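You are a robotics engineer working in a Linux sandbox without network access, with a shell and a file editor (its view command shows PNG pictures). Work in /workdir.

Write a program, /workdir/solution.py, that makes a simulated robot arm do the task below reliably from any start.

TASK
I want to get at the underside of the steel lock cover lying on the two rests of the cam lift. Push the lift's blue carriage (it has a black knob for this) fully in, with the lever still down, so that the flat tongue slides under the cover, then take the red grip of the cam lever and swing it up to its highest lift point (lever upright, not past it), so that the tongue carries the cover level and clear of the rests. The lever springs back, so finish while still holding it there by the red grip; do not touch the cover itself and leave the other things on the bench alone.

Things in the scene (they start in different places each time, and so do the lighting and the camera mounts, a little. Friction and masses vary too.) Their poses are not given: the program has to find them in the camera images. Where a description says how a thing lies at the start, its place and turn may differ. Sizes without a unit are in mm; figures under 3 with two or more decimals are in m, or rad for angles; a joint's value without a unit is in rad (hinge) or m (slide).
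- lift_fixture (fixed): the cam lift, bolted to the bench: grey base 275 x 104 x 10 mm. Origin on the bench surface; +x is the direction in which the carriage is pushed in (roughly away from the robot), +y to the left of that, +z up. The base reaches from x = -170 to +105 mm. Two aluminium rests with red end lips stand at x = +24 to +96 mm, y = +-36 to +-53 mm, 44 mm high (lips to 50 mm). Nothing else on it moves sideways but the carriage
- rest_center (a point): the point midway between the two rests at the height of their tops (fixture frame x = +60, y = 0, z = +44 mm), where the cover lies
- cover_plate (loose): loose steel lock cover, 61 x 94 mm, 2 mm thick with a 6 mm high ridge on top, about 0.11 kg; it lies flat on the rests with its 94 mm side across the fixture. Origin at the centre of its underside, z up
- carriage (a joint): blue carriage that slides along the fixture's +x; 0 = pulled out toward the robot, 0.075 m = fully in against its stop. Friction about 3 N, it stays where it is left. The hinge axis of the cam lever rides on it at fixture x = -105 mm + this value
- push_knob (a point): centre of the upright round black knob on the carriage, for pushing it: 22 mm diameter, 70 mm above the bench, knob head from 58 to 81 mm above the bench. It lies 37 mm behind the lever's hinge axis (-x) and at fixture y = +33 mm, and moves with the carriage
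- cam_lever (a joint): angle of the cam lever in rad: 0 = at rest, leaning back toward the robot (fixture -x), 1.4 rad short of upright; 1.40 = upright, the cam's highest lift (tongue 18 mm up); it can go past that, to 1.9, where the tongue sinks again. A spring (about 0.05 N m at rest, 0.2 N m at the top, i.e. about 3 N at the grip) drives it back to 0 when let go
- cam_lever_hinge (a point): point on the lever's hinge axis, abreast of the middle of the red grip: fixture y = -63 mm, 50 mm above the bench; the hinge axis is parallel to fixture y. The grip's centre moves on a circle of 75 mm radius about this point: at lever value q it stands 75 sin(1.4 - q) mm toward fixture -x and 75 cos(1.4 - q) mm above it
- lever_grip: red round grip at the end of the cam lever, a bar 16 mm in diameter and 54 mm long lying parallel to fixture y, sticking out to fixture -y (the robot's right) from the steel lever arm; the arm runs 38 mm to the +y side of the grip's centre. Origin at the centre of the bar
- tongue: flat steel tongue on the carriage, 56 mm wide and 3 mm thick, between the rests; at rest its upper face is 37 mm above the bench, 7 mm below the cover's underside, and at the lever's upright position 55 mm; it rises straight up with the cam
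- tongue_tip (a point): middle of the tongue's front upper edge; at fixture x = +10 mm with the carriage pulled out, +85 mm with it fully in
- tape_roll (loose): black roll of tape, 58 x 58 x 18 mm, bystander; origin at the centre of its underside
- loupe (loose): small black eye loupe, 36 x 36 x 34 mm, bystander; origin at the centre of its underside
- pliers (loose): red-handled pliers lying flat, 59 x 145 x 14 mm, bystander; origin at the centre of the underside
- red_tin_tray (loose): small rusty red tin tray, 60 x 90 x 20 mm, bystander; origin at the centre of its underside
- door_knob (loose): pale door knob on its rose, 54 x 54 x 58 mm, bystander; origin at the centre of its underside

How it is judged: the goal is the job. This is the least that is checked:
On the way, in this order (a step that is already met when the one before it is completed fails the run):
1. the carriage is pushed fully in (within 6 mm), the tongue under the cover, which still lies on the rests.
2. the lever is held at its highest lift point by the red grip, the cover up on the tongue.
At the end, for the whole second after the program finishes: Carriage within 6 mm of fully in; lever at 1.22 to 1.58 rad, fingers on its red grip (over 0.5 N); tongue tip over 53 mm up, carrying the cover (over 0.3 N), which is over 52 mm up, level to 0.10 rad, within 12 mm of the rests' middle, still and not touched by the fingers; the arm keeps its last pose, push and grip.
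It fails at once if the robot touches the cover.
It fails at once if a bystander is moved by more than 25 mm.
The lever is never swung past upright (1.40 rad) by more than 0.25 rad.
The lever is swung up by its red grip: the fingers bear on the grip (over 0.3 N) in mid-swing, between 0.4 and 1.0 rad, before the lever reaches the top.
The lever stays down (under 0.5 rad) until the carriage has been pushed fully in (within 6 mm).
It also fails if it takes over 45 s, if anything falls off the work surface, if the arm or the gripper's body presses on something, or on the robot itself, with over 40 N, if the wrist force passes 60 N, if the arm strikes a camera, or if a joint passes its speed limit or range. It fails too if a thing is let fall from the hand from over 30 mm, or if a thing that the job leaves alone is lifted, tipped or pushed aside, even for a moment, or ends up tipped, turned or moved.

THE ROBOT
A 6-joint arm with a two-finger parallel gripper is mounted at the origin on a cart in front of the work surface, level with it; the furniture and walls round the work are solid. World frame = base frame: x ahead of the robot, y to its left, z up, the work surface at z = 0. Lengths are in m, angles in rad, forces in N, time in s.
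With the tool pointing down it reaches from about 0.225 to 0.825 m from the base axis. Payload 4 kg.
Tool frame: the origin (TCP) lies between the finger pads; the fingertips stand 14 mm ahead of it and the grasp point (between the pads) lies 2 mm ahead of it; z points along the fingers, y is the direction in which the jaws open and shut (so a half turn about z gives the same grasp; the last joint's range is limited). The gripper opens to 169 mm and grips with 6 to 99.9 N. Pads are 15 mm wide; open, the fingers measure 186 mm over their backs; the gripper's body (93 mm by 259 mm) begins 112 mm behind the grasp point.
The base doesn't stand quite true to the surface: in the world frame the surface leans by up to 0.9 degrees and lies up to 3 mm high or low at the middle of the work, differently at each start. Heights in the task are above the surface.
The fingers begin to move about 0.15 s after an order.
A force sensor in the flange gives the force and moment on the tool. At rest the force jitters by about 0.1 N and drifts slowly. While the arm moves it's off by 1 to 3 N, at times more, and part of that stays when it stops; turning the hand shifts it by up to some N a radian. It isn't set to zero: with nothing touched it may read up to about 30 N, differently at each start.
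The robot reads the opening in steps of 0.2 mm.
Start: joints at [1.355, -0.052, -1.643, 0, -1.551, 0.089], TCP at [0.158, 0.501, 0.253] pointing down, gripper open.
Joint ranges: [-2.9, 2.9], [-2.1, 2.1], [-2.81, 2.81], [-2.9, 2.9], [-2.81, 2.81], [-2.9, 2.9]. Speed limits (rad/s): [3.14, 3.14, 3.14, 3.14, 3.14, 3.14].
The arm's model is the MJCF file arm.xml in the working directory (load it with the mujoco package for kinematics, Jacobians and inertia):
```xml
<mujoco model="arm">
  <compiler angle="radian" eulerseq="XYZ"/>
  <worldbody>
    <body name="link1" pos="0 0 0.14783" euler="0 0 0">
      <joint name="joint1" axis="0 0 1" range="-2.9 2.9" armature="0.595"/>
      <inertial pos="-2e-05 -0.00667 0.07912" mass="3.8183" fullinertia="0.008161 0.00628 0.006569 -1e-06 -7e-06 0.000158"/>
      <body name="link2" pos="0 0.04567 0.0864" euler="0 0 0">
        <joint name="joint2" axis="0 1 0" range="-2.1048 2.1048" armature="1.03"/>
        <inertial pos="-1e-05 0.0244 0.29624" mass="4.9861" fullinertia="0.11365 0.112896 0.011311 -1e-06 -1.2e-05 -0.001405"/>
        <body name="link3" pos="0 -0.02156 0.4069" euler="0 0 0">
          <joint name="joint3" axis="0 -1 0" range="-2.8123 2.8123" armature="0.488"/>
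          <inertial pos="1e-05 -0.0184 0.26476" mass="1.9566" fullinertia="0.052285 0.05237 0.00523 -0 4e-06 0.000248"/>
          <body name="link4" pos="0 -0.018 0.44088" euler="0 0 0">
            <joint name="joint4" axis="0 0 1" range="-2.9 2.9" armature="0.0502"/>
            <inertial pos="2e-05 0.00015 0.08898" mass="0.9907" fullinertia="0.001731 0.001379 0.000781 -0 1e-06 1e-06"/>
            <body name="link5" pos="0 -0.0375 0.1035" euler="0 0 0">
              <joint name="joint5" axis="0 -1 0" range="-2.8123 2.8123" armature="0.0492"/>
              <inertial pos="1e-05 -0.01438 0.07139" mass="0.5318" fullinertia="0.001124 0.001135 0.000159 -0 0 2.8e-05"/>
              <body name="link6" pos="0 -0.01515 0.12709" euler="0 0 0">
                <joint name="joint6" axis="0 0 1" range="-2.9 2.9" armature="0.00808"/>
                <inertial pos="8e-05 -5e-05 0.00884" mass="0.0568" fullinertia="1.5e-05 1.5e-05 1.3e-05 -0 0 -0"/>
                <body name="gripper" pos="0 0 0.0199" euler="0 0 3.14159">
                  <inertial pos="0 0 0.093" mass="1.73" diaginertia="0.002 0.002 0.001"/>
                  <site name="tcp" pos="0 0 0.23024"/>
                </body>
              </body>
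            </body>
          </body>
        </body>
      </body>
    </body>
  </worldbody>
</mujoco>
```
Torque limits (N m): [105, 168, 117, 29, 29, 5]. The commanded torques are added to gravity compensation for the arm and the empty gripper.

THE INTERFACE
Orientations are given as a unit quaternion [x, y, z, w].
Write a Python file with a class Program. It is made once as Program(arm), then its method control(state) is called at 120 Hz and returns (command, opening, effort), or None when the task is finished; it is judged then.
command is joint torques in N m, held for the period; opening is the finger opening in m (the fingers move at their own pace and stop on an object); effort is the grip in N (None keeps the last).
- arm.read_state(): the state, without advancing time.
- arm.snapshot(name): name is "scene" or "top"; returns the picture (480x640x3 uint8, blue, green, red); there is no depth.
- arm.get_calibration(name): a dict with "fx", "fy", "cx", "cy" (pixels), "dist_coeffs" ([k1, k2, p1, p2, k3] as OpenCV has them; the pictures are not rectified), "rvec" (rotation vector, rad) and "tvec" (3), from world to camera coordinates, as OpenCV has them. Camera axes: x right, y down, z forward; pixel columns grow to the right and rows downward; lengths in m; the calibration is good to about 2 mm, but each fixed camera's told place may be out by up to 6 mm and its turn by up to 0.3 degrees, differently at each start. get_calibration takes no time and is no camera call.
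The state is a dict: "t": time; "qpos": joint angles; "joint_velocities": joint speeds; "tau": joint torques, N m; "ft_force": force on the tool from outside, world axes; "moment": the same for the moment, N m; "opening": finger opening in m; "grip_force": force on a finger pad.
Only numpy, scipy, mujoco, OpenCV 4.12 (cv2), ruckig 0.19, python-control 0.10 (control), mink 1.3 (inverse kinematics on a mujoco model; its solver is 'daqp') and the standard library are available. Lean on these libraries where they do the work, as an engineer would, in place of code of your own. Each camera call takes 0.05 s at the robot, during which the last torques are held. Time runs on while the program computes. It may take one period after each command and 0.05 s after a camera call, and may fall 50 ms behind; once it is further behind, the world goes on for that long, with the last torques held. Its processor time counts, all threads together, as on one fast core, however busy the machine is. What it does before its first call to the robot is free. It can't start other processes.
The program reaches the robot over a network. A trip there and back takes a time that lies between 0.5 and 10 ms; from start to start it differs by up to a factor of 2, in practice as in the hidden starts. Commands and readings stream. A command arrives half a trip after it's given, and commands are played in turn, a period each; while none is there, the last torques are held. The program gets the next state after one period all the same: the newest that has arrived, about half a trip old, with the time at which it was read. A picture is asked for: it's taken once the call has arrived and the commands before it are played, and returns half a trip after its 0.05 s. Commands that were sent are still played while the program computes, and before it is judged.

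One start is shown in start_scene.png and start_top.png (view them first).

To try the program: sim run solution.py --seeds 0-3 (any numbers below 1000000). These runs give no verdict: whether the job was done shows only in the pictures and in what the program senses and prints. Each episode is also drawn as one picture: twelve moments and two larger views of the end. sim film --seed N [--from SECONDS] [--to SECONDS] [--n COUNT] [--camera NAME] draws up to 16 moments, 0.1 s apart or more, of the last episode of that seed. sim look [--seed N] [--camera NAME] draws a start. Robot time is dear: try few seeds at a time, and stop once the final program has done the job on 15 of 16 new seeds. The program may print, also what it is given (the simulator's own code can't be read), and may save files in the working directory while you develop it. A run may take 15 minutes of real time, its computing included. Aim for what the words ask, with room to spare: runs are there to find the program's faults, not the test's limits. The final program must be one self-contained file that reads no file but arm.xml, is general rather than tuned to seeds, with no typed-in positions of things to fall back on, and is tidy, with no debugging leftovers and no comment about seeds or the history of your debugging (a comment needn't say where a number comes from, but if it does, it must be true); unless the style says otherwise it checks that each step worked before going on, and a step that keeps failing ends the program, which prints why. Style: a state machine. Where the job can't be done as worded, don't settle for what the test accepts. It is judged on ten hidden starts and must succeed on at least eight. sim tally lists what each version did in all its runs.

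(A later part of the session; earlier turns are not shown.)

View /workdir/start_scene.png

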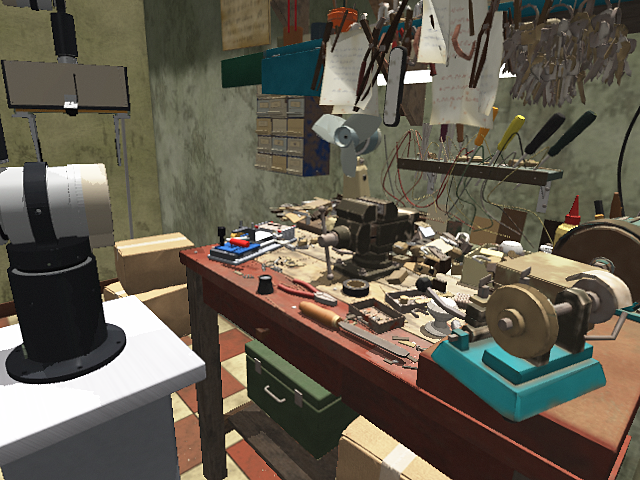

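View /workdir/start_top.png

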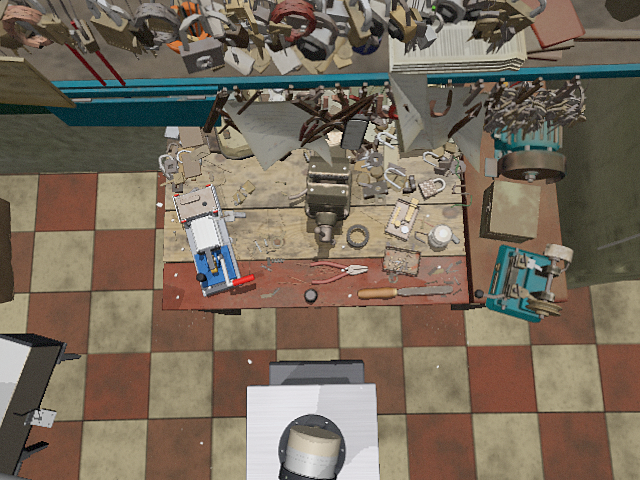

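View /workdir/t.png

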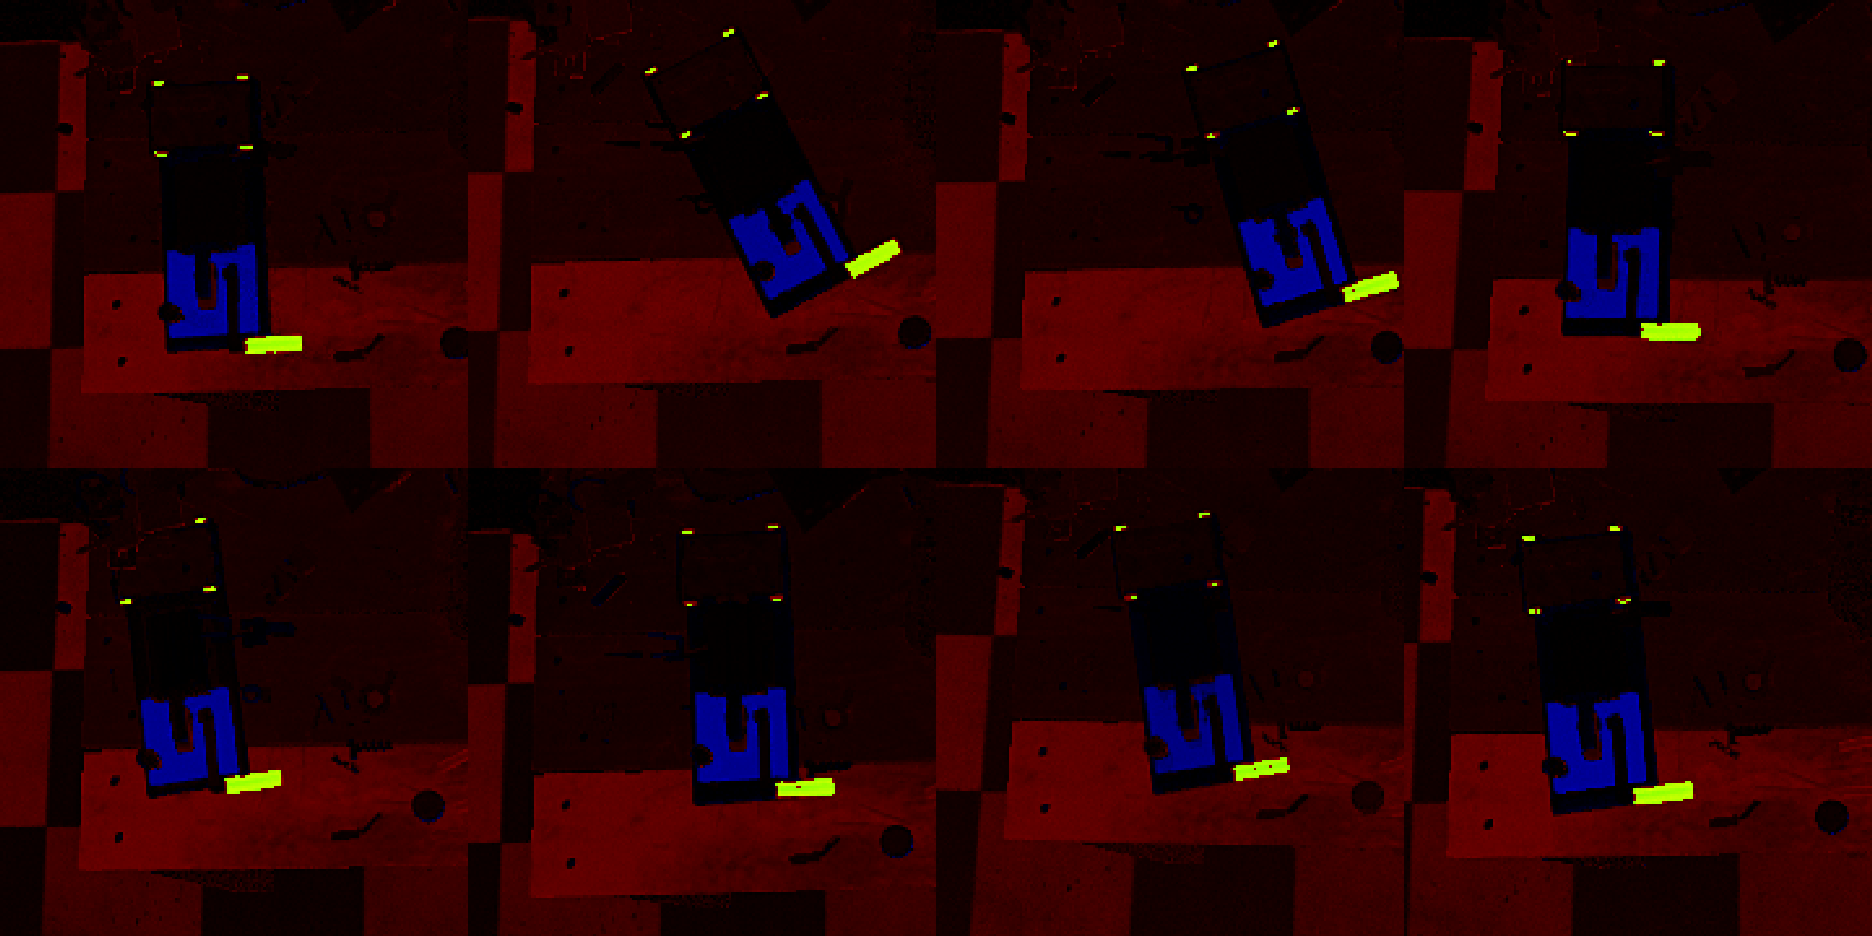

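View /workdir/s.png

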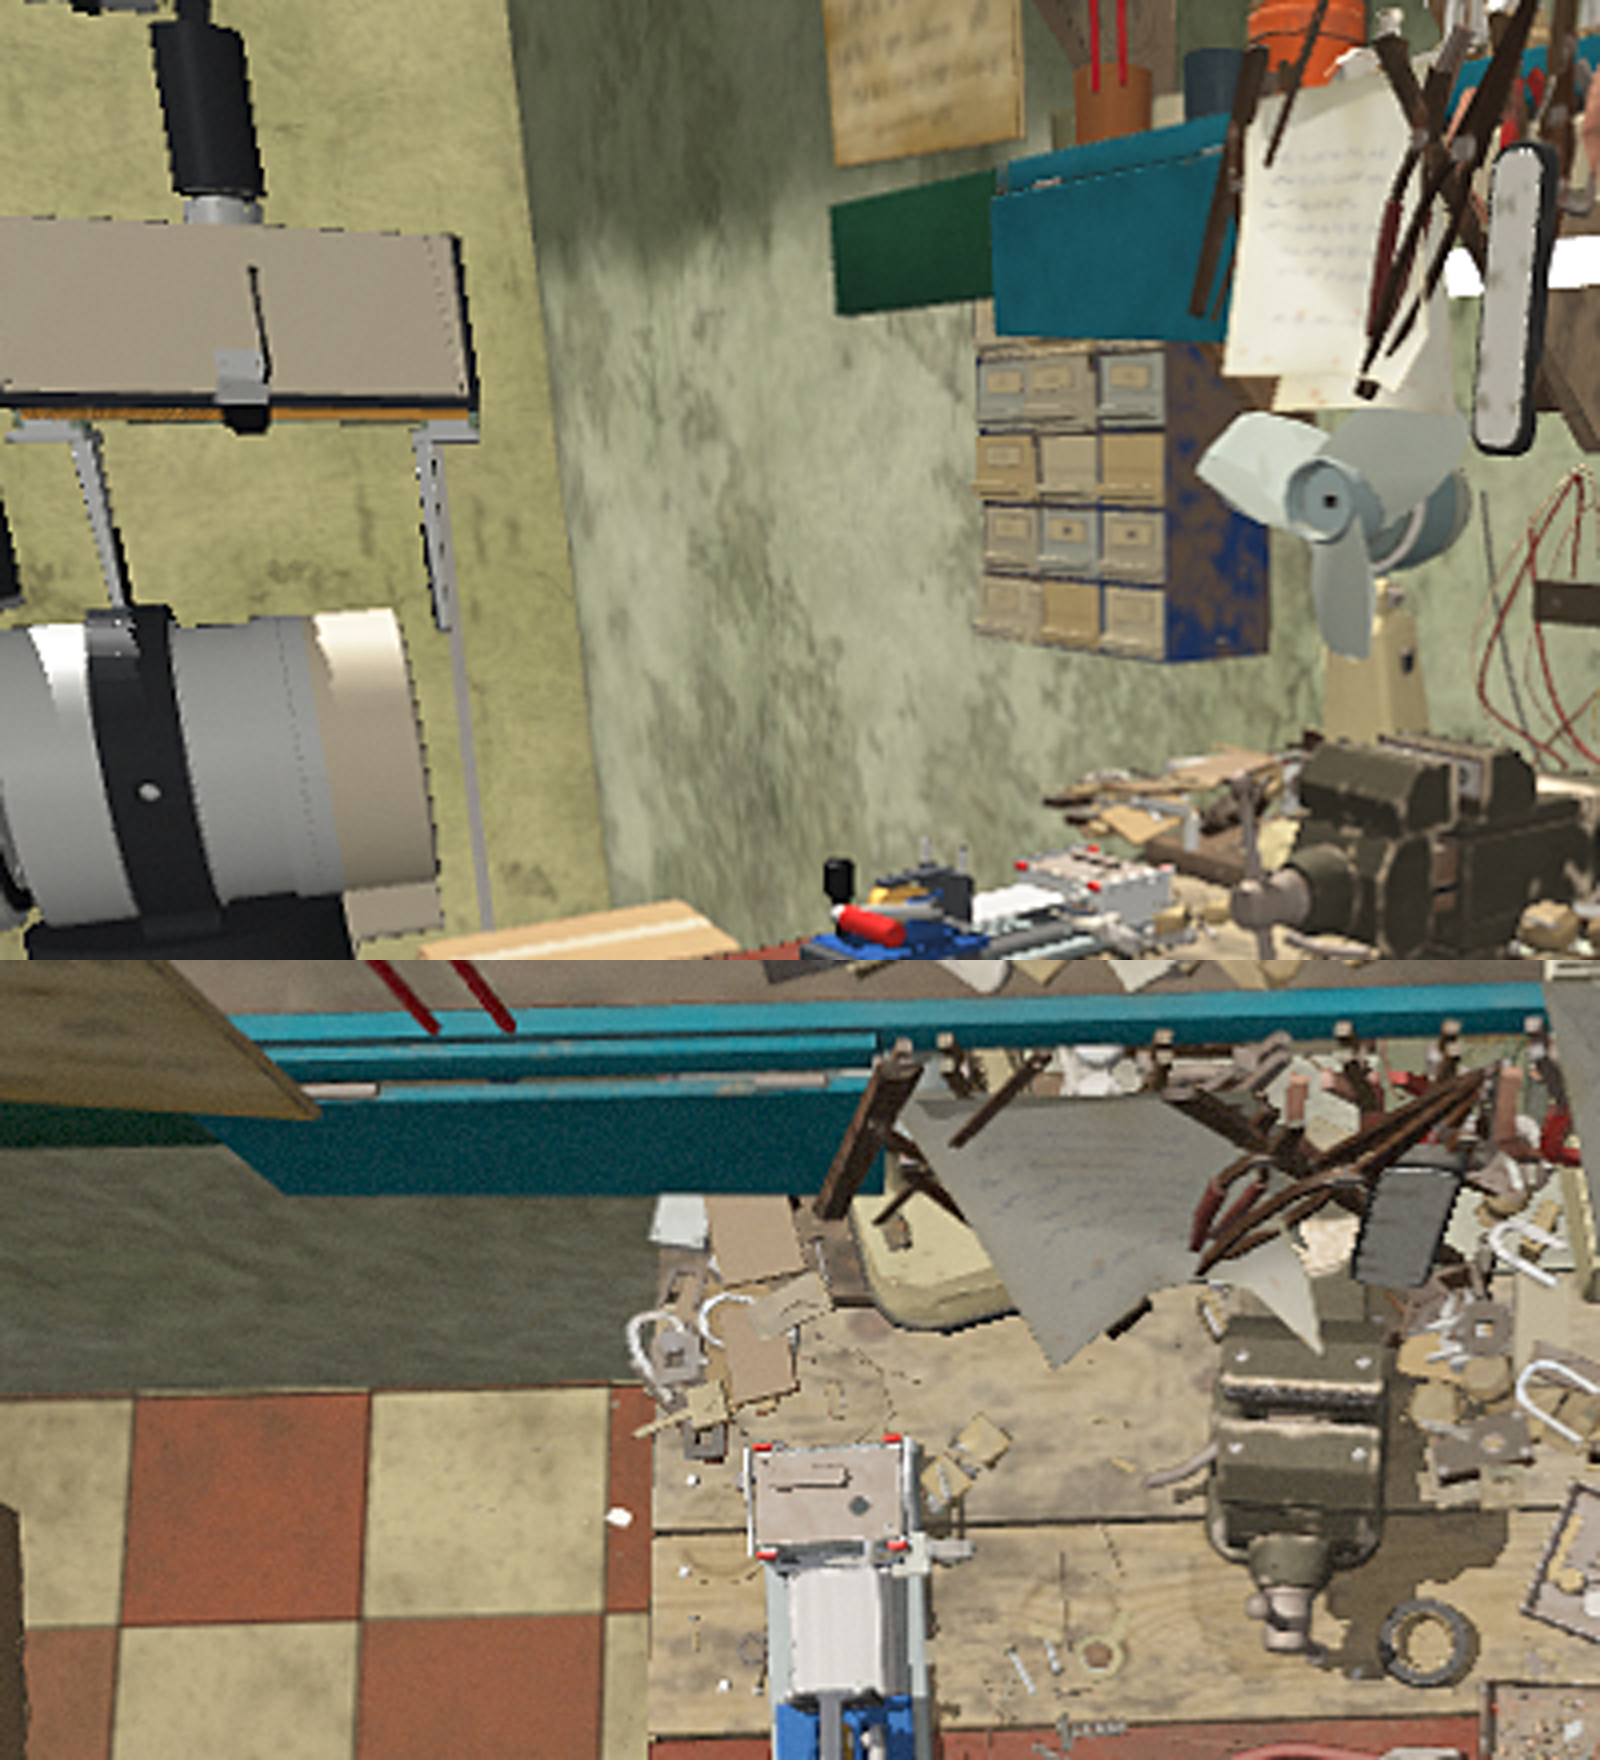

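```bash
cd /workdir; cat > vis.py <<'E'
import cv2, numpy as np
from scipy.optimize import least_squares
from scipy.spatial.transform import Rotation

# The cam lift, in its own frame (m, rad).
TRAVEL = 0.075
HINGE = np.array([-0.105, -0.063, 0.050])
LEVER_RADIUS = 0.075
UPRIGHT = 1.40
GRIP_LENGTH, GRIP_DIAMETER = 0.054, 0.016
KNOB = np.array([-0.142, 0.033, 0.070])
KNOB_RADIUS, KNOB_TOP = 0.011, 0.081
LIPS = np.array([[x, y, 0.049] for x in (0.026, 0.094) for y in (-0.0425, 0.0425)])
X, Y, Z = np.eye(3)


def grip_centre(carriage, lever):
    lean = UPRIGHT - lever
    return HINGE + carriage * X + LEVER_RADIUS * (np.cos(lean) * Z - np.sin(lean) * X)


class Frame:
    """Pose of the lift in the world."""

    def __init__(self, origin, yaw):
        self.origin, self.yaw = np.array(origin, float), yaw
        self.rotation = Rotation.from_euler("z", yaw).as_matrix()

    def world(self, local):
        return self.origin + np.asarray(local) @ self.rotation.T

    def local(self, world):
        return (np.asarray(world) - self.origin) @ self.rotation


class Picture:
    """One camera picture with its calibration and its red and blue blobs."""

    def __init__(self, image, calibration):
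        c = calibration
        self.matrix = np.array([[c["fx"], 0, c["cx"]], [0, c["fy"], c["cy"]], [0, 0, 1]])
        self.distortion = np.asarray(c["dist_coeffs"], float)
        self.rvec, self.tvec = np.asarray(c["rvec"], float), np.asarray(c["tvec"], float)
        self.rotation = cv2.Rodrigues(self.rvec)[0]
        self.position = -self.rotation.T @ self.tvec
        blue, green, red = cv2.split(image.astype(np.float32))
        self.redness = (red - np.maximum(green, blue)) / (red + 20)
        self.blueness = (blue - np.maximum(red, 0.8*green)) / (blue + 20)

    def project(self, points):
        points = np.asarray(points, float).reshape(-1, 3)
        return cv2.projectPoints(points, self.rvec, self.tvec, self.matrix, self.distortion)[0][:, 0]

    def on_plane(self, pixels, height):
        pixels = np.asarray(pixels, float).reshape(-1, 1, 2)
        flat = cv2.undistortPoints(pixels, self.matrix, self.distortion)[:, 0]
        rays = np.c_[flat, np.ones(len(flat))] @ self.rotation
        return self.position + rays * ((height - self.position[2]) / rays[:, 2:])


def blobs(mask, min_area):
    count, labels, stats, _ = cv2.connectedComponentsWithStats(mask.astype(np.uint8))
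    found = []
    for label in range(1, count):
        left, top, width, height, area = stats[label]
        if area >= min_area:
            rows, columns = np.nonzero(labels[top:top + height, left:left + width] == label)
            found.append(np.c_[columns + left, rows + top].astype(float))
    return found
E
cat > v3.py <<'E'
import pickle,glob,os
from vis import *
np.set_printoptions(precision=4,suppress=True,linewidth=160)
fs=sorted(glob.glob('data/*.pkl'),key=os.path.getmtime)
d=pickle.load(open(fs[0],'rb'));T=Picture(*d['top']);S=Picture(*d['scene'])
for n,a,b in [('paper',(264.5,161),(306,93)),('paper2',(330,158),(320,103)),('plier',(207,123),(299,78)),('teal',(71,118),(249,83)),('visehandle',(322,231),(311,225))]:
    r=least_squares(lambda p:np.r_[T.project(p)[0]-a,S.project(p)[0]-b],[.7,.1,.3]);print(n,r.x,r.fun)
for f in fs:
    d=pickle.load(open(f,'rb'));T=Picture(*d['top']);S=Picture(*d['scene'])
    gz=grip_centre(0,0)[2]
    for b in blobs(T.redness>.57,40):
        w=T.on_plane(b,gz)[:,:2];ev,V=np.linalg.eigh(np.cov(w.T))
        print('red',len(b),w.mean(0),np.sqrt(12*ev))
        if abs(np.sqrt(12*ev[1])-.054)<.008 and len(b)>100: g=w.mean(0);ax=V[:,1]*np.sign(V[1,1]);gp=b.mean(0)
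    yaw=np.arctan2(-ax[0],ax[1]);F=Frame([0,0,0],yaw);F=Frame(np.r_[g,gz]-F.world(grip_centre(0,0)),yaw)
    print(' pose',F.origin,np.degrees(yaw))
    for b in blobs(T.blueness>.25,200):
        w=F.local(T.on_plane(b,.03));print(' blue',len(b),w.mean(0),w.min(0),w.max(0))
    L=np.array([F.local(T.on_plane(b.mean(0),.049))[0] for b in blobs(T.redness>.4,2) if len(b)<30])
    print(L[np.linalg.norm(L-[.06,0,.05],axis=1)<.08,:2].ravel())
    for b in blobs(S.redness>.57,30):
        e=b.mean(0)-S.project(np.r_[g,gz])[0]
        if np.linalg.norm(e)<30: print(' scene',len(b),e)
E
python v3.py
```

```text
paper [0.5843 0.066  0.3935] [-1.2533  1.4438  2.3412 -0.3699]
paper2 [ 0.5729 -0.0417  0.3728] [-11.2222  11.403   17.6011  -3.2346]
plier [0.6492 0.1672 0.4388] [-0.5902  0.698   1.2816 -0.1957]
teal [0.6651 0.421  0.4439] [-0.4749  0.7193  1.4336 -0.1502]
visehandle [ 0.4955 -0.0414  0.1002] [-1.1541  1.4232  1.6831 -0.243 ]
red 142 [1.0031 0.5628] [0.0077 0.1527]
red 110 [0.9884 0.4973] [0.0082 0.1235]
red 125 [0.3842 0.1772] [0.0148 0.0529]
 pose [0.5607 0.2466 0.    ] 2.059713734319273
 blue 793 [-0.1215  0.0014  0.03  ] [-0.163  -0.0432  0.03  ] [-0.0737  0.0453  0.03  ]
[ 0.0924 -0.0395  0.092   0.0454  0.0195 -0.04    0.0194  0.045 ]
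 scene 93 [-3.323  -0.1467]
red 169 [0.979  0.5655] [0.0081 0.1427]
red 139 [0.9679 0.5022] [0.0084 0.1242]
red 127 [0.447  0.0432] [0.015  0.0514]
 pose [0.5769 0.1814 0.    ] 27.3771083629021
 blue 831 [-0.121   0.0016  0.03  ] [-0.1632 -0.0437  0.03  ] [-0.0749  0.0444  0.03  ]
[ 0.0858 -0.0428  0.0871  0.0404  0.0148 -0.0423  0.0153  0.0407]
 scene 142 [ 4.5153 -0.0462]
red 144 [0.9813 0.5578] [0.0077 0.1494]
red 122 [0.9681 0.4926] [0.0085 0.118 ]
red 127 [0.4308 0.0193] [0.0156 0.0529]
 pose [0.5815 0.1345 0.    ] 17.99908147073261
 blue 795 [-0.1189  0.0007  0.03  ] [-0.1609 -0.0444  0.03  ] [-0.0719  0.044   0.03  ]
[ 0.0868 -0.0455  0.0885  0.0369  0.0142 -0.0454  0.0162  0.0397]
 scene 132 [-2.1419  1.3414]
red 168 [1.0022 0.5526] [0.0083 0.1591]
red 139 [0.9896 0.4881] [0.0092 0.1202]
red 143 [0.4082 0.1887] [0.0162 0.0536]
 pose [0.5871 0.2518 0.    ] 0.03505295867500159
 blue 836 [-0.121   0.0002  0.03  ] [-0.1608 -0.044   0.03  ] [-0.0738  0.0451  0.03  ]
[ 0.0886  0.0478  0.0889 -0.04    0.0171  0.0453  0.0168 -0.0381]
 scene 76 [-0.6546 -3.2011]
red 143 [0.9981 0.5498] [0.0076 0.1551]
red 114 [0.9841 0.4858] [0.0082 0.1194]
red 131 [0.4183 0.1912] [0.0158 0.0524]
 pose [0.5855 0.2807 0.    ] 8.763890438097064
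 blue 1026 [ 0.2115 -0.9887  0.03  ] [ 0.1648 -1.2348  0.03  ] [ 0.266  -0.6644  0.03  ]
 blue 1502 [ 0.3391 -0.2166  0.03  ] [ 0.2757 -0.5648  0.03  ] [0.4036 0.1236 0.03  ]
 blue 259 [0.4155 0.2455 0.03  ] [0.3976 0.1837 0.03  ] [0.4335 0.3086 0.03  ]
 blue 523 [0.3675 0.0745 0.03  ] [ 0.3332 -0.1147  0.03  ] [0.4089 0.2894 0.03  ]
 blue 302 [0.3427 0.1142 0.03  ] [ 0.3203 -0.0076  0.03  ] [0.3634 0.2183 0.03  ]
 blue 801 [-0.1205 -0.001   0.03  ] [-0.1631 -0.0452  0.03  ] [-0.0729  0.0433  0.03  ]
[ 0.0947 -0.0448  0.0227 -0.044   0.0245  0.0398]
 scene 96 [ 0.1536 -0.6874]
red 158 [0.9765 0.5566] [0.0077 0.1462]
red 127 [0.9649 0.4934] [0.0081 0.1194]
red 123 [0.4278 0.1013] [0.0152 0.0536]
 pose [0.6052 0.1686 0.    ] 1.3559976727897483
 blue 1010 [ 0.3099 -0.8414  0.03  ] [ 0.2918 -1.0879  0.03  ] [ 0.3213 -0.5166  0.03  ]
 blue 1625 [ 0.3323 -0.0554  0.03  ] [ 0.3149 -0.4104  0.03  ] [0.3514 0.2936 0.03  ]
 blue 292 [0.3461 0.4193 0.03  ] [0.3357 0.3536 0.03  ] [0.3556 0.486  0.03  ]
 blue 324 [0.3188 0.1483 0.03  ] [0.3082 0.0463 0.03  ] [0.3269 0.2543 0.03  ]
 blue 235 [0.3244 0.369  0.03  ] [0.3109 0.2752 0.03  ] [0.3339 0.4623 0.03  ]
 blue 302 [0.2913 0.2729 0.03  ] [0.2787 0.1575 0.03  ] [0.3038 0.3815 0.03  ]
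 blue 836 [-0.1225  0.0024  0.03  ] [-0.1639 -0.0417  0.03  ] [-0.0756  0.0463  0.03  ]
[ 0.0819 -0.0374  0.0812  0.0457  0.0095 -0.0379  0.0086  0.0458]
 scene 99 [-0.251  -2.1222]
red 141 [0.9893 0.569 ] [0.0075 0.1523]
red 112 [0.9742 0.5027] [0.0084 0.119 ]
red 104 [0.4104 0.1133] [0.0144 0.0515]
 pose [0.5726 0.2117 0.    ] 11.824546864446505
 blue 437 [0.442  0.3043 0.03  ] [0.406  0.2404 0.03  ] [0.4716 0.3707 0.03  ]
 blue 898 [0.3882 0.0197 0.03  ] [ 0.3315 -0.2322  0.03  ] [0.4329 0.2419 0.03  ]
 blue 525 [ 0.3104 -0.37    0.03  ] [ 0.2775 -0.4995  0.03  ] [ 0.3388 -0.2371  0.03  ]
 blue 354 [0.3755 0.0483 0.03  ] [ 0.3442 -0.0535  0.03  ] [0.4013 0.1489 0.03  ]
 blue 827 [ 0.1866 -0.9614  0.03  ] [ 0.1292 -1.1627  0.03  ] [ 0.2361 -0.7231  0.03  ]
 blue 767 [-0.121  -0.0007  0.03  ] [-0.1625 -0.0452  0.03  ] [-0.074   0.0429  0.03  ]
[ 0.0861 -0.046   0.0876  0.0385  0.0138 -0.0445  0.0154  0.0393]
 scene 114 [-0.9476 -3.3393]
red 148 [0.9943 0.5619] [0.0076 0.1494]
red 119 [0.9825 0.4971] [0.0082 0.1243]
red 144 [0.3955 0.1592] [0.0162 0.0531]
 pose [0.566  0.2423 0.    ] 6.6159692552320335
 blue 608 [ 0.2681 -1.0182  0.03  ] [ 0.2402 -1.199   0.03  ] [ 0.2931 -0.8245  0.03  ]
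 blue 304 [0.4279 0.3107 0.03  ] [0.4122 0.2432 0.03  ] [0.4448 0.3781 0.03  ]
 blue 1513 [ 0.3675 -0.1815  0.03  ] [ 0.3094 -0.5304  0.03  ] [0.4197 0.1854 0.03  ]
 blue 232 [0.4004 0.2615 0.03  ] [0.3781 0.1663 0.03  ] [0.4166 0.354  0.03  ]
 blue 334 [0.3747 0.0377 0.03  ] [ 0.3554 -0.0671  0.03  ] [0.3911 0.146  0.03  ]
 blue 857 [-0.1202  0.0019  0.03  ] [-0.1617 -0.0431  0.03  ] [-0.0733  0.0459  0.03  ]
[ 0.0864 -0.0398  0.0866  0.0442  0.0132 -0.0401  0.0135  0.0443]
 scene 95 [-0.8122 -0.6625]
```

```bash
cd /workdir; cat > solution.py <<'E'
"""Push the cam lift's carriage in, swing its lever upright and hold it there.

The cameras place the lift to about a centimetre. Touching the knob's top and pushing the
carriage against its stop then fix the lever's hinge closely enough to follow the grip's arc.
"""
import cv2
import mink
import mujoco
import numpy as np
import ruckig
from scipy.optimize import least_squares
from scipy.spatial.transform import Rotation

PERIOD = 1 / 120
X, Y, Z = np.eye(3)

# The cam lift, in its own frame with the carriage pulled out (m, rad).
TRAVEL = 0.075
HINGE = np.array([-0.105, -0.063, 0.050])
LEVER_RADIUS = 0.075
UPRIGHT = 1.40
GRIP_LENGTH, GRIP_DIAMETER = 0.054, 0.016
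KNOB_TOP = np.array([-0.142, 0.033, 0.081])
KNOB_RADIUS = 0.011
LIPS = np.array([[x, y, 0.049] for x in (0.024, 0.096) for y in (-0.042, 0.042)])
PLATE_CENTRE = np.array([-0.121, 0.0, 0.030])  # middle of the carriage's blue area

# The hand.
FINGERTIP = 0.014      # ahead of the TCP
FINGER_BACK = 0.0085   # from the TCP to the back of a shut finger
GRIP_OPENING = 0.046
GRIP_EFFORT = 12.0
GRIP_DEPTH = 0.002     # the bar is held this far behind the TCP
LEAN = 0.45            # leaning back lets a pad drive the lever and clears the shelf above

HOVER = 0.110          # fingertip height that clears the whole lift
SIGHT_ERROR = 0.018    # allowance for the cameras' error
TOUCH_FORCE, STOP_FORCE, OVERLOAD = 6.0, 12.0, 30.0
TRIES = 3
TIME_LIMIT = 43.0


class StepFailed(Exception):
    """A step did not work; the message says why."""


def grip_centre(carriage, lever):
    lean = UPRIGHT - lever
    return HINGE + carriage * X + LEVER_RADIUS * (np.cos(lean) * Z - np.sin(lean) * X)


class Frame:
    """Pose of the lift in the world."""

    def __init__(self, origin, yaw):
        self.origin, self.yaw = np.array(origin, float), yaw
        self.rotation = Rotation.from_euler("z", yaw).as_matrix()

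    def world(self, local):
        return self.origin + np.asarray(local) @ self.rotation.T

    def local(self, world):
        return (np.asarray(world) - self.origin) @ self.rotation

    def shift(self, local):
        self.origin = self.world(local)


# ---------------------------------------------------------------- vision

def blobs(mask, min_area, max_area):
    """Pixel coordinates (column, row) of each connected region within the area limits."""
    count, labels, stats, _ = cv2.connectedComponentsWithStats(mask.astype(np.uint8))
    found = []
    for label in range(1, count):
        left, top, width, height, area = stats[label]
        if min_area <= area <= max_area:
            rows, columns = np.nonzero(labels[top:top + height, left:left + width] == label)
            found.append(np.c_[columns + left, rows + top].astype(float))
    return found


class Picture:
    """A camera picture with its calibration."""

    def __init__(self, image, calibration):
        c = calibration
        self.matrix = np.array([[c["fx"], 0, c["cx"]], [0, c["fy"], c["cy"]], [0, 0, 1]])
        self.distortion = np.asarray(c["dist_coeffs"], float)
        self.rvec, self.tvec = np.asarray(c["rvec"], float), np.asarray(c["tvec"], float)
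        self.rotation = cv2.Rodrigues(self.rvec)[0]
        self.position = -self.rotation.T @ self.tvec
        blue, green, red = cv2.split(image.astype(np.float32))
        self.redness = (red - np.maximum(green, blue)) / (red + 20)
        self.blueness = (blue - np.maximum(green, red)) / (blue + 20)

    def project(self, points):
        points = np.asarray(points, float).reshape(-1, 3)
        return cv2.projectPoints(points, self.rvec, self.tvec, self.matrix, self.distortion)[0][:, 0]

    def on_plane(self, pixels, height):
        pixels = np.asarray(pixels, float).reshape(-1, 1, 2)
        flat = cv2.undistortPoints(pixels, self.matrix, self.distortion)[:, 0]
        rays = np.c_[flat, np.ones(len(flat))] @ self.rotation
        return self.position + rays * ((height - self.position[2]) / rays[:, 2:])

    def bright_red(self, threshold=0.57):
        return blobs(self.redness > threshold, 40, 300)


def grip_candidates(top):
    """Rough lift poses, one for each red bar that has the blue carriage in the right place."""
    grip = grip_centre(0, 0)
    plates = [top.on_plane(b.mean(0), PLATE_CENTRE[2])[0] for b in blobs(top.blueness > 0.2, 300, 1500)]
    for threshold in (0.57, 0.63, 0.51):
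        for blob in top.bright_red(threshold):
            points = top.on_plane(blob, grip[2])
            spread, axes = np.linalg.eigh(np.cov(points[:, :2].T))
            width, length = np.sqrt(12 * np.abs(spread))
            if abs(length - GRIP_LENGTH) > 0.008 or abs(width - GRIP_DIAMETER) > 0.006:
                continue
            for along in (axes[:, 1], -axes[:, 1]):
                frame = Frame(points.mean(0), np.arctan2(-along[0], along[1]))
                frame.shift(-grip)
                if any(np.linalg.norm(frame.local(p) - PLATE_CENTRE) < 0.02 for p in plates):
                    yield frame, points.mean(0)


def fit_lift(top):
    """The lift's pose and carriage value from the grip and the red lips, as the top camera has them."""
    specks = [b.mean(0) for b in blobs(top.redness > 0.4, 2, 30)]
    if not specks:
        raise StepFailed("the rests' red lips are not visible")
    specks = top.on_plane(specks, LIPS[0, 2])
    for frame, grip in grip_candidates(top):
        carriage = 0.0
        for gate in (0.025, 0.010, 0.005):
            distance = np.linalg.norm(frame.world(LIPS)[:, None] - specks, axis=2)
            matched = distance.min(1) < gate
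            if matched.sum() < 2:
                break
            seen = np.vstack([specks[distance.argmin(1)[matched]], grip])

            def misfit(p):
                model = np.vstack([LIPS[matched], grip_centre(p[3], 0)])
                return (Frame([p[0], p[1], 0], p[2]).world(model) - seen)[:, :2].ravel()

            p = least_squares(misfit, [*frame.origin[:2], frame.yaw, carriage], method="lm",
                              loss="linear").x
            frame, carriage = Frame([p[0], p[1], 0], p[2]), p[3]
        else:
            if np.abs(misfit(p)).max() < 0.004 and -0.005 < carriage < TRAVEL + 0.005:
                return frame, carriage
    raise StepFailed("the cam lift was not found in the top picture")


def triangulate_grip(top, scene, grip):
    """Weigh the top camera's grip position against the scene camera's and the known height."""
    expected = scene.project(grip)[0]
    centres = [b.mean(0) for b in scene.bright_red()]
    near = [c for c in centres if np.linalg.norm(c - expected) < 9]
    if len(near) != 1:
        return grip
    seen_top = top.project(grip)[0]

    def misfit(point):
        return np.r_[(top.project(point)[0] - seen_top) / 1.8,
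                     (scene.project(point)[0] - near[0]) / 1.8,
                     (point[2] - grip[2]) / 0.003]

    return least_squares(misfit, grip, method="lm").x


# ---------------------------------------------------------------- arm control

class Servo:
    """Computed-torque control along a stream of TCP poses."""

    KP, KD, KI = 600.0, 40.0, 3000.0

    def __init__(self, qpos):
        self.model = mujoco.MjModel.from_xml_path("arm.xml")
        self.model.opt.gravity[:] = 0
        self.data = mujoco.MjData(self.model)
        self.reference = mink.Configuration(self.model)
        self.task = mink.FrameTask("tcp", "site", position_cost=1.0, orientation_cost=0.5)
        self.limits = [mink.ConfigurationLimit(self.model, min_distance_from_limits=0.05)]
        self.torque_limit = 0.8 * np.array([105, 168, 117, 29, 29, 5])
        self.integral = np.zeros(6)
        self.rest_at(qpos)

    def rest_at(self, qpos):
        self.reference.update(np.array(qpos))
        self.velocity = np.zeros(6)
        self.target = self.reference.get_transform_frame_to_world("tcp", "site")

    def tcp(self, qpos):
        self.data.qpos[:] = qpos
        mujoco.mj_kinematics(self.model, self.data)
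        site = self.data.site("tcp")
        return site.xpos.copy(), site.xmat.reshape(3, 3).copy()

    def torque(self, state):
        self.task.set_target(self.target)
        before = self.reference.q
        for _ in range(2):
            step = mink.solve_ik(self.reference, [self.task], PERIOD, "daqp", 1e-9, limits=self.limits)
            self.reference.integrate_inplace(np.clip(step, -1.2, 1.2), PERIOD)
        velocity = (self.reference.q - before) / PERIOD
        acceleration = np.clip((velocity - self.velocity) / PERIOD, -8, 8)
        error = before - state["qpos"]
        self.integral += error * PERIOD
        self.data.qpos[:] = state["qpos"]
        self.data.qvel[:] = self.velocity
        self.data.qacc[:] = (acceleration + self.KP * error + self.KI * self.integral
                             + self.KD * (self.velocity - state["joint_velocities"]))
        self.velocity = velocity
        mujoco.mj_inverse(self.model, self.data)
        return np.clip(self.data.qfrc_inverse, -self.torque_limit, self.torque_limit)


def ramp(length, speed, acceleration):
    """Fractions of a path, one per period, on a jerk-limited profile from rest to rest."""
    request, profile = ruckig.InputParameter(1), ruckig.Trajectory(1)
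    length = max(length, 1e-4)
    request.current_position, request.target_position = [0.0], [length]
    request.max_velocity, request.max_acceleration = [speed], [acceleration]
    request.max_jerk = [6 * acceleration]
    ruckig.Ruckig(1).calculate(request, profile)
    for t in np.arange(PERIOD, profile.duration + PERIOD, PERIOD):
        yield profile.at_time(min(t, profile.duration))[0][0] / length


# ---------------------------------------------------------------- the task

class Program:
    """State machine. Each state is a generator that yields once per control period."""

    def __init__(self, arm):
        self.arm = arm
        self.servo = Servo(np.zeros(6))
        # state: (action, next state, state after a failure)
        self.states = {
            "locate": (self.locate, "touch_knob", "locate"),
            "touch_knob": (self.touch_knob, "push", "withdraw"),
            "push": (self.push, "check_carriage", "withdraw"),
            "check_carriage": (self.check_carriage, "take_grip", "withdraw"),
            "withdraw": (self.withdraw, "locate", None),
            "take_grip": (self.take_grip, "swing", "let_go"),
            "swing": (self.swing, "hold", "let_go"),
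            "hold": (self.hold, None, "let_go"),
            "let_go": (self.let_go, "take_grip", None),
        }
        self.machine = self.run()
        self.lever = 0.0

    def control(self, state):
        self.state = state
        if state["t"] > TIME_LIMIT:
            print("Stopped: out of time.")
            return None
        if not next(self.machine, False):
            return None
        return self.servo.torque(state), self.opening, GRIP_EFFORT

    def run(self):
        self.servo.rest_at(self.state["qpos"])
        self.home = self.servo.target
        self.opening = self.state["opening"]
        self.force_zero = np.array(self.state["ft_force"])
        failures = dict.fromkeys(self.states, 0)
        name = "locate"
        while name is not None:
            action, following, recovery = self.states[name]
            try:
                for _ in action():
                    yield True
                name = following
            except StepFailed as reason:
                print(f"{name} failed: {reason}")
                failures[name] += 1
                if recovery is None or failures[name] >= TRIES:
                    print(f"Stopped: giving up on {name}.")
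                    return
                name = recovery
        print("Done: the carriage is in and the lever is held upright.")

    # States

    def locate(self):
        yield from self.wait(0.1)
        top = self.picture("top")
        self.lift, self.carriage = fit_lift(top)
        yield from self.wait(0.1)
        grip = self.lift.world(grip_centre(self.carriage, 0))
        self.seen_lift = Frame(self.lift.origin, self.lift.yaw)
        self.lift.origin += triangulate_grip(top, self.picture("scene"), grip) - grip
        self.jaw_sign = np.sign(self.home.rotation().as_matrix()[:, 1] @ self.lift.rotation[:, 0])

    def touch_knob(self):
        """Find the lift's height by setting the shut fingertips down on the knob."""
        self.opening = 0.0
        knob = KNOB_TOP + self.carriage * X + FINGERTIP * Z
        yield from self.move(at_height(knob, HOVER), speed=0.3)
        if self.state["opening"] > 0.002:
            raise StepFailed("the fingers did not shut")
        yield from self.move(knob + 0.014 * Z)
        contact = yield from self.feel(knob - 0.014 * Z, 0.015, TOUCH_FORCE)
        self.lift.shift((contact - knob)[2] * Z)

    def push(self):
        """Push the knob with the back of the shut fingers until the carriage meets its stop."""
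        behind = KNOB_TOP - (KNOB_RADIUS + FINGER_BACK) * X + (FINGERTIP - 0.016) * Z
        start = behind + (self.carriage - SIGHT_ERROR) * X
        end = behind + TRAVEL * X
        yield from self.move(at_height(self.position(), KNOB_TOP[2] + 0.012))
        yield from self.move(at_height(start, KNOB_TOP[2] + 0.012))
        yield from self.move(start, speed=0.05)
        contact = yield from self.feel(end + 2 * SIGHT_ERROR * X, 0.025, STOP_FORCE)
        miss = (contact - end)[0]
        if abs(miss) > SIGHT_ERROR:
            raise StepFailed(f"the push ended {1000 * miss:+.0f} mm from where the stop was seen")
        self.lift.shift(miss * X)
        yield from self.move(end - 0.012 * X)
        yield from self.move(at_height(end - 0.012 * X, HOVER))

    def check_carriage(self):
        yield from self.wait(0.2)
        self.picture("top")
        yield from self.wait(0.1)
        self.picture("scene")

    def withdraw(self):
        """Go back to the start pose, out of the cameras' way."""
        yield from self.move(at_height(self.position(), HOVER + 0.02))
        yield from self.travel(self.home, speed=0.3)

    def take_grip(self):
        self.opening = GRIP_OPENING
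        clear = self.grip_position(0) - 0.06 * self.finger_direction(LEAN)
        yield from self.move(clear, LEAN, speed=0.2)
        yield from self.settle()
        yield from self.move(self.grip_position(0), LEAN, speed=0.06, limit=STOP_FORCE)
        yield from self.wait(0.2)
        self.opening = 0.0
        yield from self.wait(1.0)
        self.check_grip()

    def swing(self):
        for fraction in ramp(UPRIGHT, 0.4, 0.8):
            self.lever = fraction * UPRIGHT
            self.servo.target = self.pose(self.grip_position(self.lever), LEAN)
            yield
            self.check_grip()
            self.check_force(OVERLOAD)

    def hold(self):
        yield from self.wait(1.0)
        self.check_grip()
        self.picture("top")
        yield from self.wait(0.1)
        self.picture("scene")
        yield from self.wait(0.3)

    def let_go(self):
        """Lower the lever along its arc, open the fingers and back off."""
        self.relax()
        yield from self.move(self.grip_position(self.lever), LEAN, limit=np.inf)
        start = self.lever
        for fraction in ramp(start, 0.6, 1.2):
            self.lever = (1 - fraction) * start
            self.servo.target = self.pose(self.grip_position(self.lever), LEAN)
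            yield
        self.opening = GRIP_OPENING
        yield from self.wait(0.7)
        yield from self.move(self.grip_position(0) - 0.06 * self.finger_direction(LEAN), LEAN)

    # Sensing

    def picture(self, name):
        return Picture(self.arm.snapshot(name), self.arm.get_calibration(name))

    def position(self):
        """The measured TCP position in the lift's frame."""
        return self.lift.local(self.servo.tcp(self.state["qpos"])[0])

    def force(self):
        """The force on the hand in the lift's axes."""
        return (self.state["ft_force"] - self.force_zero) @ self.lift.rotation

    def check_force(self, limit):
        size = np.linalg.norm(self.force())
        if size > limit:
            self.relax()
            raise StepFailed(f"unexpected force of {size:.0f} N")

    def check_grip(self):
        opening = self.state["opening"]
        if abs(opening - GRIP_DIAMETER) > 0.004 or self.state["grip_force"] < 1.0:
            raise StepFailed(f"the red grip is not between the pads (opening {1000 * opening:.1f} mm)")

    # Motion; positions are in the lift's frame

    @staticmethod
    def finger_direction(lean):
        return np.sin(lean) * X - np.cos(lean) * Z

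    def grip_position(self, lever):
        return grip_centre(TRAVEL, lever) + GRIP_DEPTH * self.finger_direction(LEAN)

    def pose(self, position, lean):
        """World pose of the TCP with the jaws in the lever's plane."""
        fingers = self.finger_direction(lean)
        jaws = self.jaw_sign * np.cross(fingers, Y)
        rotation = self.lift.rotation @ np.c_[np.cross(jaws, fingers), jaws, fingers]
        return mink.SE3.from_rotation_and_translation(mink.SO3.from_matrix(rotation),
                                                      self.lift.world(position))

    def wait(self, seconds):
        for _ in range(round(seconds / PERIOD)):
            yield

    def settle(self):
        """Come to rest and zero the force sensor."""
        yield from self.wait(0.2)
        readings = []
        for _ in self.wait(0.1):
            readings.append(self.state["ft_force"])
            yield
        self.force_zero = np.mean(readings, axis=0)

    def relax(self):
        """Stop where the arm is and take the load off the contact."""
        self.servo.rest_at(self.state["qpos"])
        self.servo.integral[:] = 0

    def travel(self, goal, speed, limit=OVERLOAD):
        start = self.servo.target
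        shift = goal.translation() - start.translation()
        turn = (start.rotation().inverse() @ goal.rotation()).log()
        length = max(np.linalg.norm(shift), 0.3 * np.linalg.norm(turn))
        for fraction in ramp(length, speed, 0.5):
            self.servo.target = mink.SE3.from_rotation_and_translation(
                start.rotation() @ mink.SO3.exp(fraction * turn), start.translation() + fraction * shift)
            yield
            self.check_force(limit)

    def move(self, position, lean=0.0, speed=0.1, limit=OVERLOAD):
        yield from self.travel(self.pose(position, lean), speed, limit)

    def feel(self, position, speed, threshold):
        """Move towards a position until something resists; returns where that was."""
        yield from self.settle()
        direction = position - self.position()
        direction /= np.linalg.norm(direction)
        pressed = 0
        for _ in self.move(position, speed=speed):
            pressed = pressed + 1 if -self.force() @ direction > threshold else 0
            if pressed >= 5:
                self.relax()
                return self.position()
            yield
        raise StepFailed("no contact where it was expected")


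def at_height(position, height):
    """The TCP position at the same place with the fingertips at the given height."""
    return np.r_[position[:2], height + FINGERTIP]
E
cat > mkdev.py <<'E'
# builds dev.py = solution.py + logging
s=open('solution.py').read()
s+='''

import pickle, time, hashlib
_P=Program
class Program(_P):
    def __init__(s,arm):
        super().__init__(arm); s.log=[]; s.pics=[]; s.cur=''
        def wrap(n,a):
            def f():
                s.cur=n
                yield from a()
                print('%5.2f'%s.state['t'],n,'ok origin',np.round(s.lift.origin*1000,1),'yaw %.1f'%np.degrees(s.lift.yaw),'c %.1f'%(s.carriage*1000),'F',np.round(s.force(),1),'pos',np.round(s.position()*1000,1),'open %.1f'%(s.state['opening']*1000))
            return f
        s.states={n:(wrap(n,a),b,c) for n,(a,b,c) in s.states.items()}
    def picture(s,name):
        im,c=s.arm.snapshot(name),s.arm.get_calibration(name)
        s.pics.append((s.cur,name,im,c)); return Picture(im,c)
    def control(s,st):
        r=super().control(st)
        if r is None:
            k='%03d_%03d'%tuple(np.round(s.seen_lift.origin[:2]*1000)) if hasattr(s,'seen_lift') else 'none'
            pickle.dump(dict(log=s.log,pics=s.pics,origin=s.lift.origin,yaw=s.lift.yaw),open('logs/%s.pkl'%k,'wb')); print('log',k,'seen',np.round(s.seen_lift.origin*1000,1))
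        else:
            s.log.append(dict(st,cur=s.cur,ref=s.servo.reference.q,cmd=r[0],tcp=s.servo.tcp(st['qpos'])[0],tgt=s.servo.target.translation().copy(),fz=s.force_zero))
        return r
'''
open('dev.py','w').write(s)
E
mkdir -p logs; python mkdev.py
cat > t1.py <<'E'
import pickle,glob,os,time
from solution import *
np.set_printoptions(precision=4,suppress=True,linewidth=160)
fs=sorted(glob.glob('data/*.pkl'),key=os.path.getmtime)
for f in fs:
    d=pickle.load(open(f,'rb'));t=time.process_time();T=Picture(*d['top']);S=Picture(*d['scene'])
    F,c=fit_lift(T);g=F.world(grip_centre(c,0));print(F.origin,np.degrees(F.yaw),c,(triangulate_grip(T,S,g)-g)*1000,time.process_time()-t)
# dry run on the arm model
class A:
    def snapshot(s,n):return d[n][0]
    def get_calibration(s,n):return d[n][1]
for f in fs[:3]:
    d=pickle.load(open(f,'rb'))
    m=mujoco.MjModel.from_xml_path('arm.xml');m.opt.gravity[:]=0;m.opt.timestep=1/1200;D=mujoco.MjData(m);D.qpos[:]=[1.355,-.052,-1.643,0,-1.551,.089]
    P=Program(A());op=.169;Q=[];V=[];prev=np.zeros(6);t=time.process_time()
    while 1:
        mujoco.mj_forward(m,D);F=np.zeros(3);o=op
        if hasattr(P,'jaw_sign'):
            p=P.lift.local(D.site('tcp').xpos)
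            if p[2]<.095 and abs(p[0]+.142-P.carriage)<.004 and len(Q)<650 : F=Z*10
            if p[1]>.02 and p[0]>-.0864 and p[2]<.085: F=-15*P.lift.rotation[:,0]
            if p[1]<0:o=max(op,.016)
        r=P.control(dict(t=D.time,qpos=D.qpos.copy(),joint_velocities=D.qvel.copy(),ft_force=F,opening=o,grip_force=10))
        if r is None:break
        op=r[1];D.qfrc_applied[:]=prev;prev=r[0];mujoco.mj_step(m,D,10);Q.append(D.qpos.copy());V.append(abs(D.qvel))
    print(D.time,np.min(Q,0),np.max(Q,0),np.max(V,0),(time.process_time()-t)/len(Q))
E
python t1.py
```

```text
[0.5565 0.2485 0.    ] 2.622566115407454 0.0035447229913887256 [-3.4315  2.0036  0.2497] 0.042964789
[0.569  0.1765 0.    ] 27.076352453651197 0.009576433449052037 [ 4.4782 -3.3865 -0.2537] 0.0367877860000001
[0.5742 0.1294 0.    ] 17.034384897345266 0.009609026294402743 [-2.3902  1.0122 -0.9281] 0.03730219999999984
[0.5799 0.2546 0.    ] 0.7786127192573754 0.006340576245227511 [0.2643 0.9418 2.2469] 0.03021940299999981
[0.5852 0.2788 0.    ] 8.107075100826503 0.0012722932484827815 [0.3851 0.012  0.4596] 0.028799641999999848
[0.5904 0.1712 0.    ] 2.236262220055964 0.013699019700398218 [0.485  0.7627 1.4566] 0.031731096000000125
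[0.564  0.2074 0.    ] 10.983044698390758 0.010193162993818495 [0.1788 1.6947 2.3766] 0.02937402000000011
[0.5558 0.2428 0.    ] 7.020572179709209 0.009614091902882272 [-0.5585  0.5656  0.4965] 0.029191217000000158
Done: the carriage is in and the lever is held upright.
21.37499999998868 [ 0.5664 -0.5627 -2.4167 -0.3587 -1.551  -0.991 ] [ 1.355   0.0729 -1.643   0.     -0.8124  0.089 ] [0.5855 0.8545 0.8531 0.5253 0.5437 0.8751] 0.0005686423730994151
Done: the carriage is in and the lever is held upright.
21.508333333321893 [ 0.0862 -0.4757 -2.3034 -0.0001 -1.551  -2.0582] [ 1.355  -0.0101 -1.643   0.2221 -0.7686  0.089 ] [0.6676 0.6318 0.601  0.4228 0.6139 1.1589] 0.0004971974885703217
Done: the carriage is in and the lever is held upright.
21.541666666655196 [ 0.0995 -0.5797 -2.3802 -0.0038 -1.551  -1.8192] [ 1.355  -0.0338 -1.643   0.1151 -0.7581  0.089 ] [0.6847 0.7292 0.6675 0.2682 0.6052 1.056 ] 0.0004960516390715669
```

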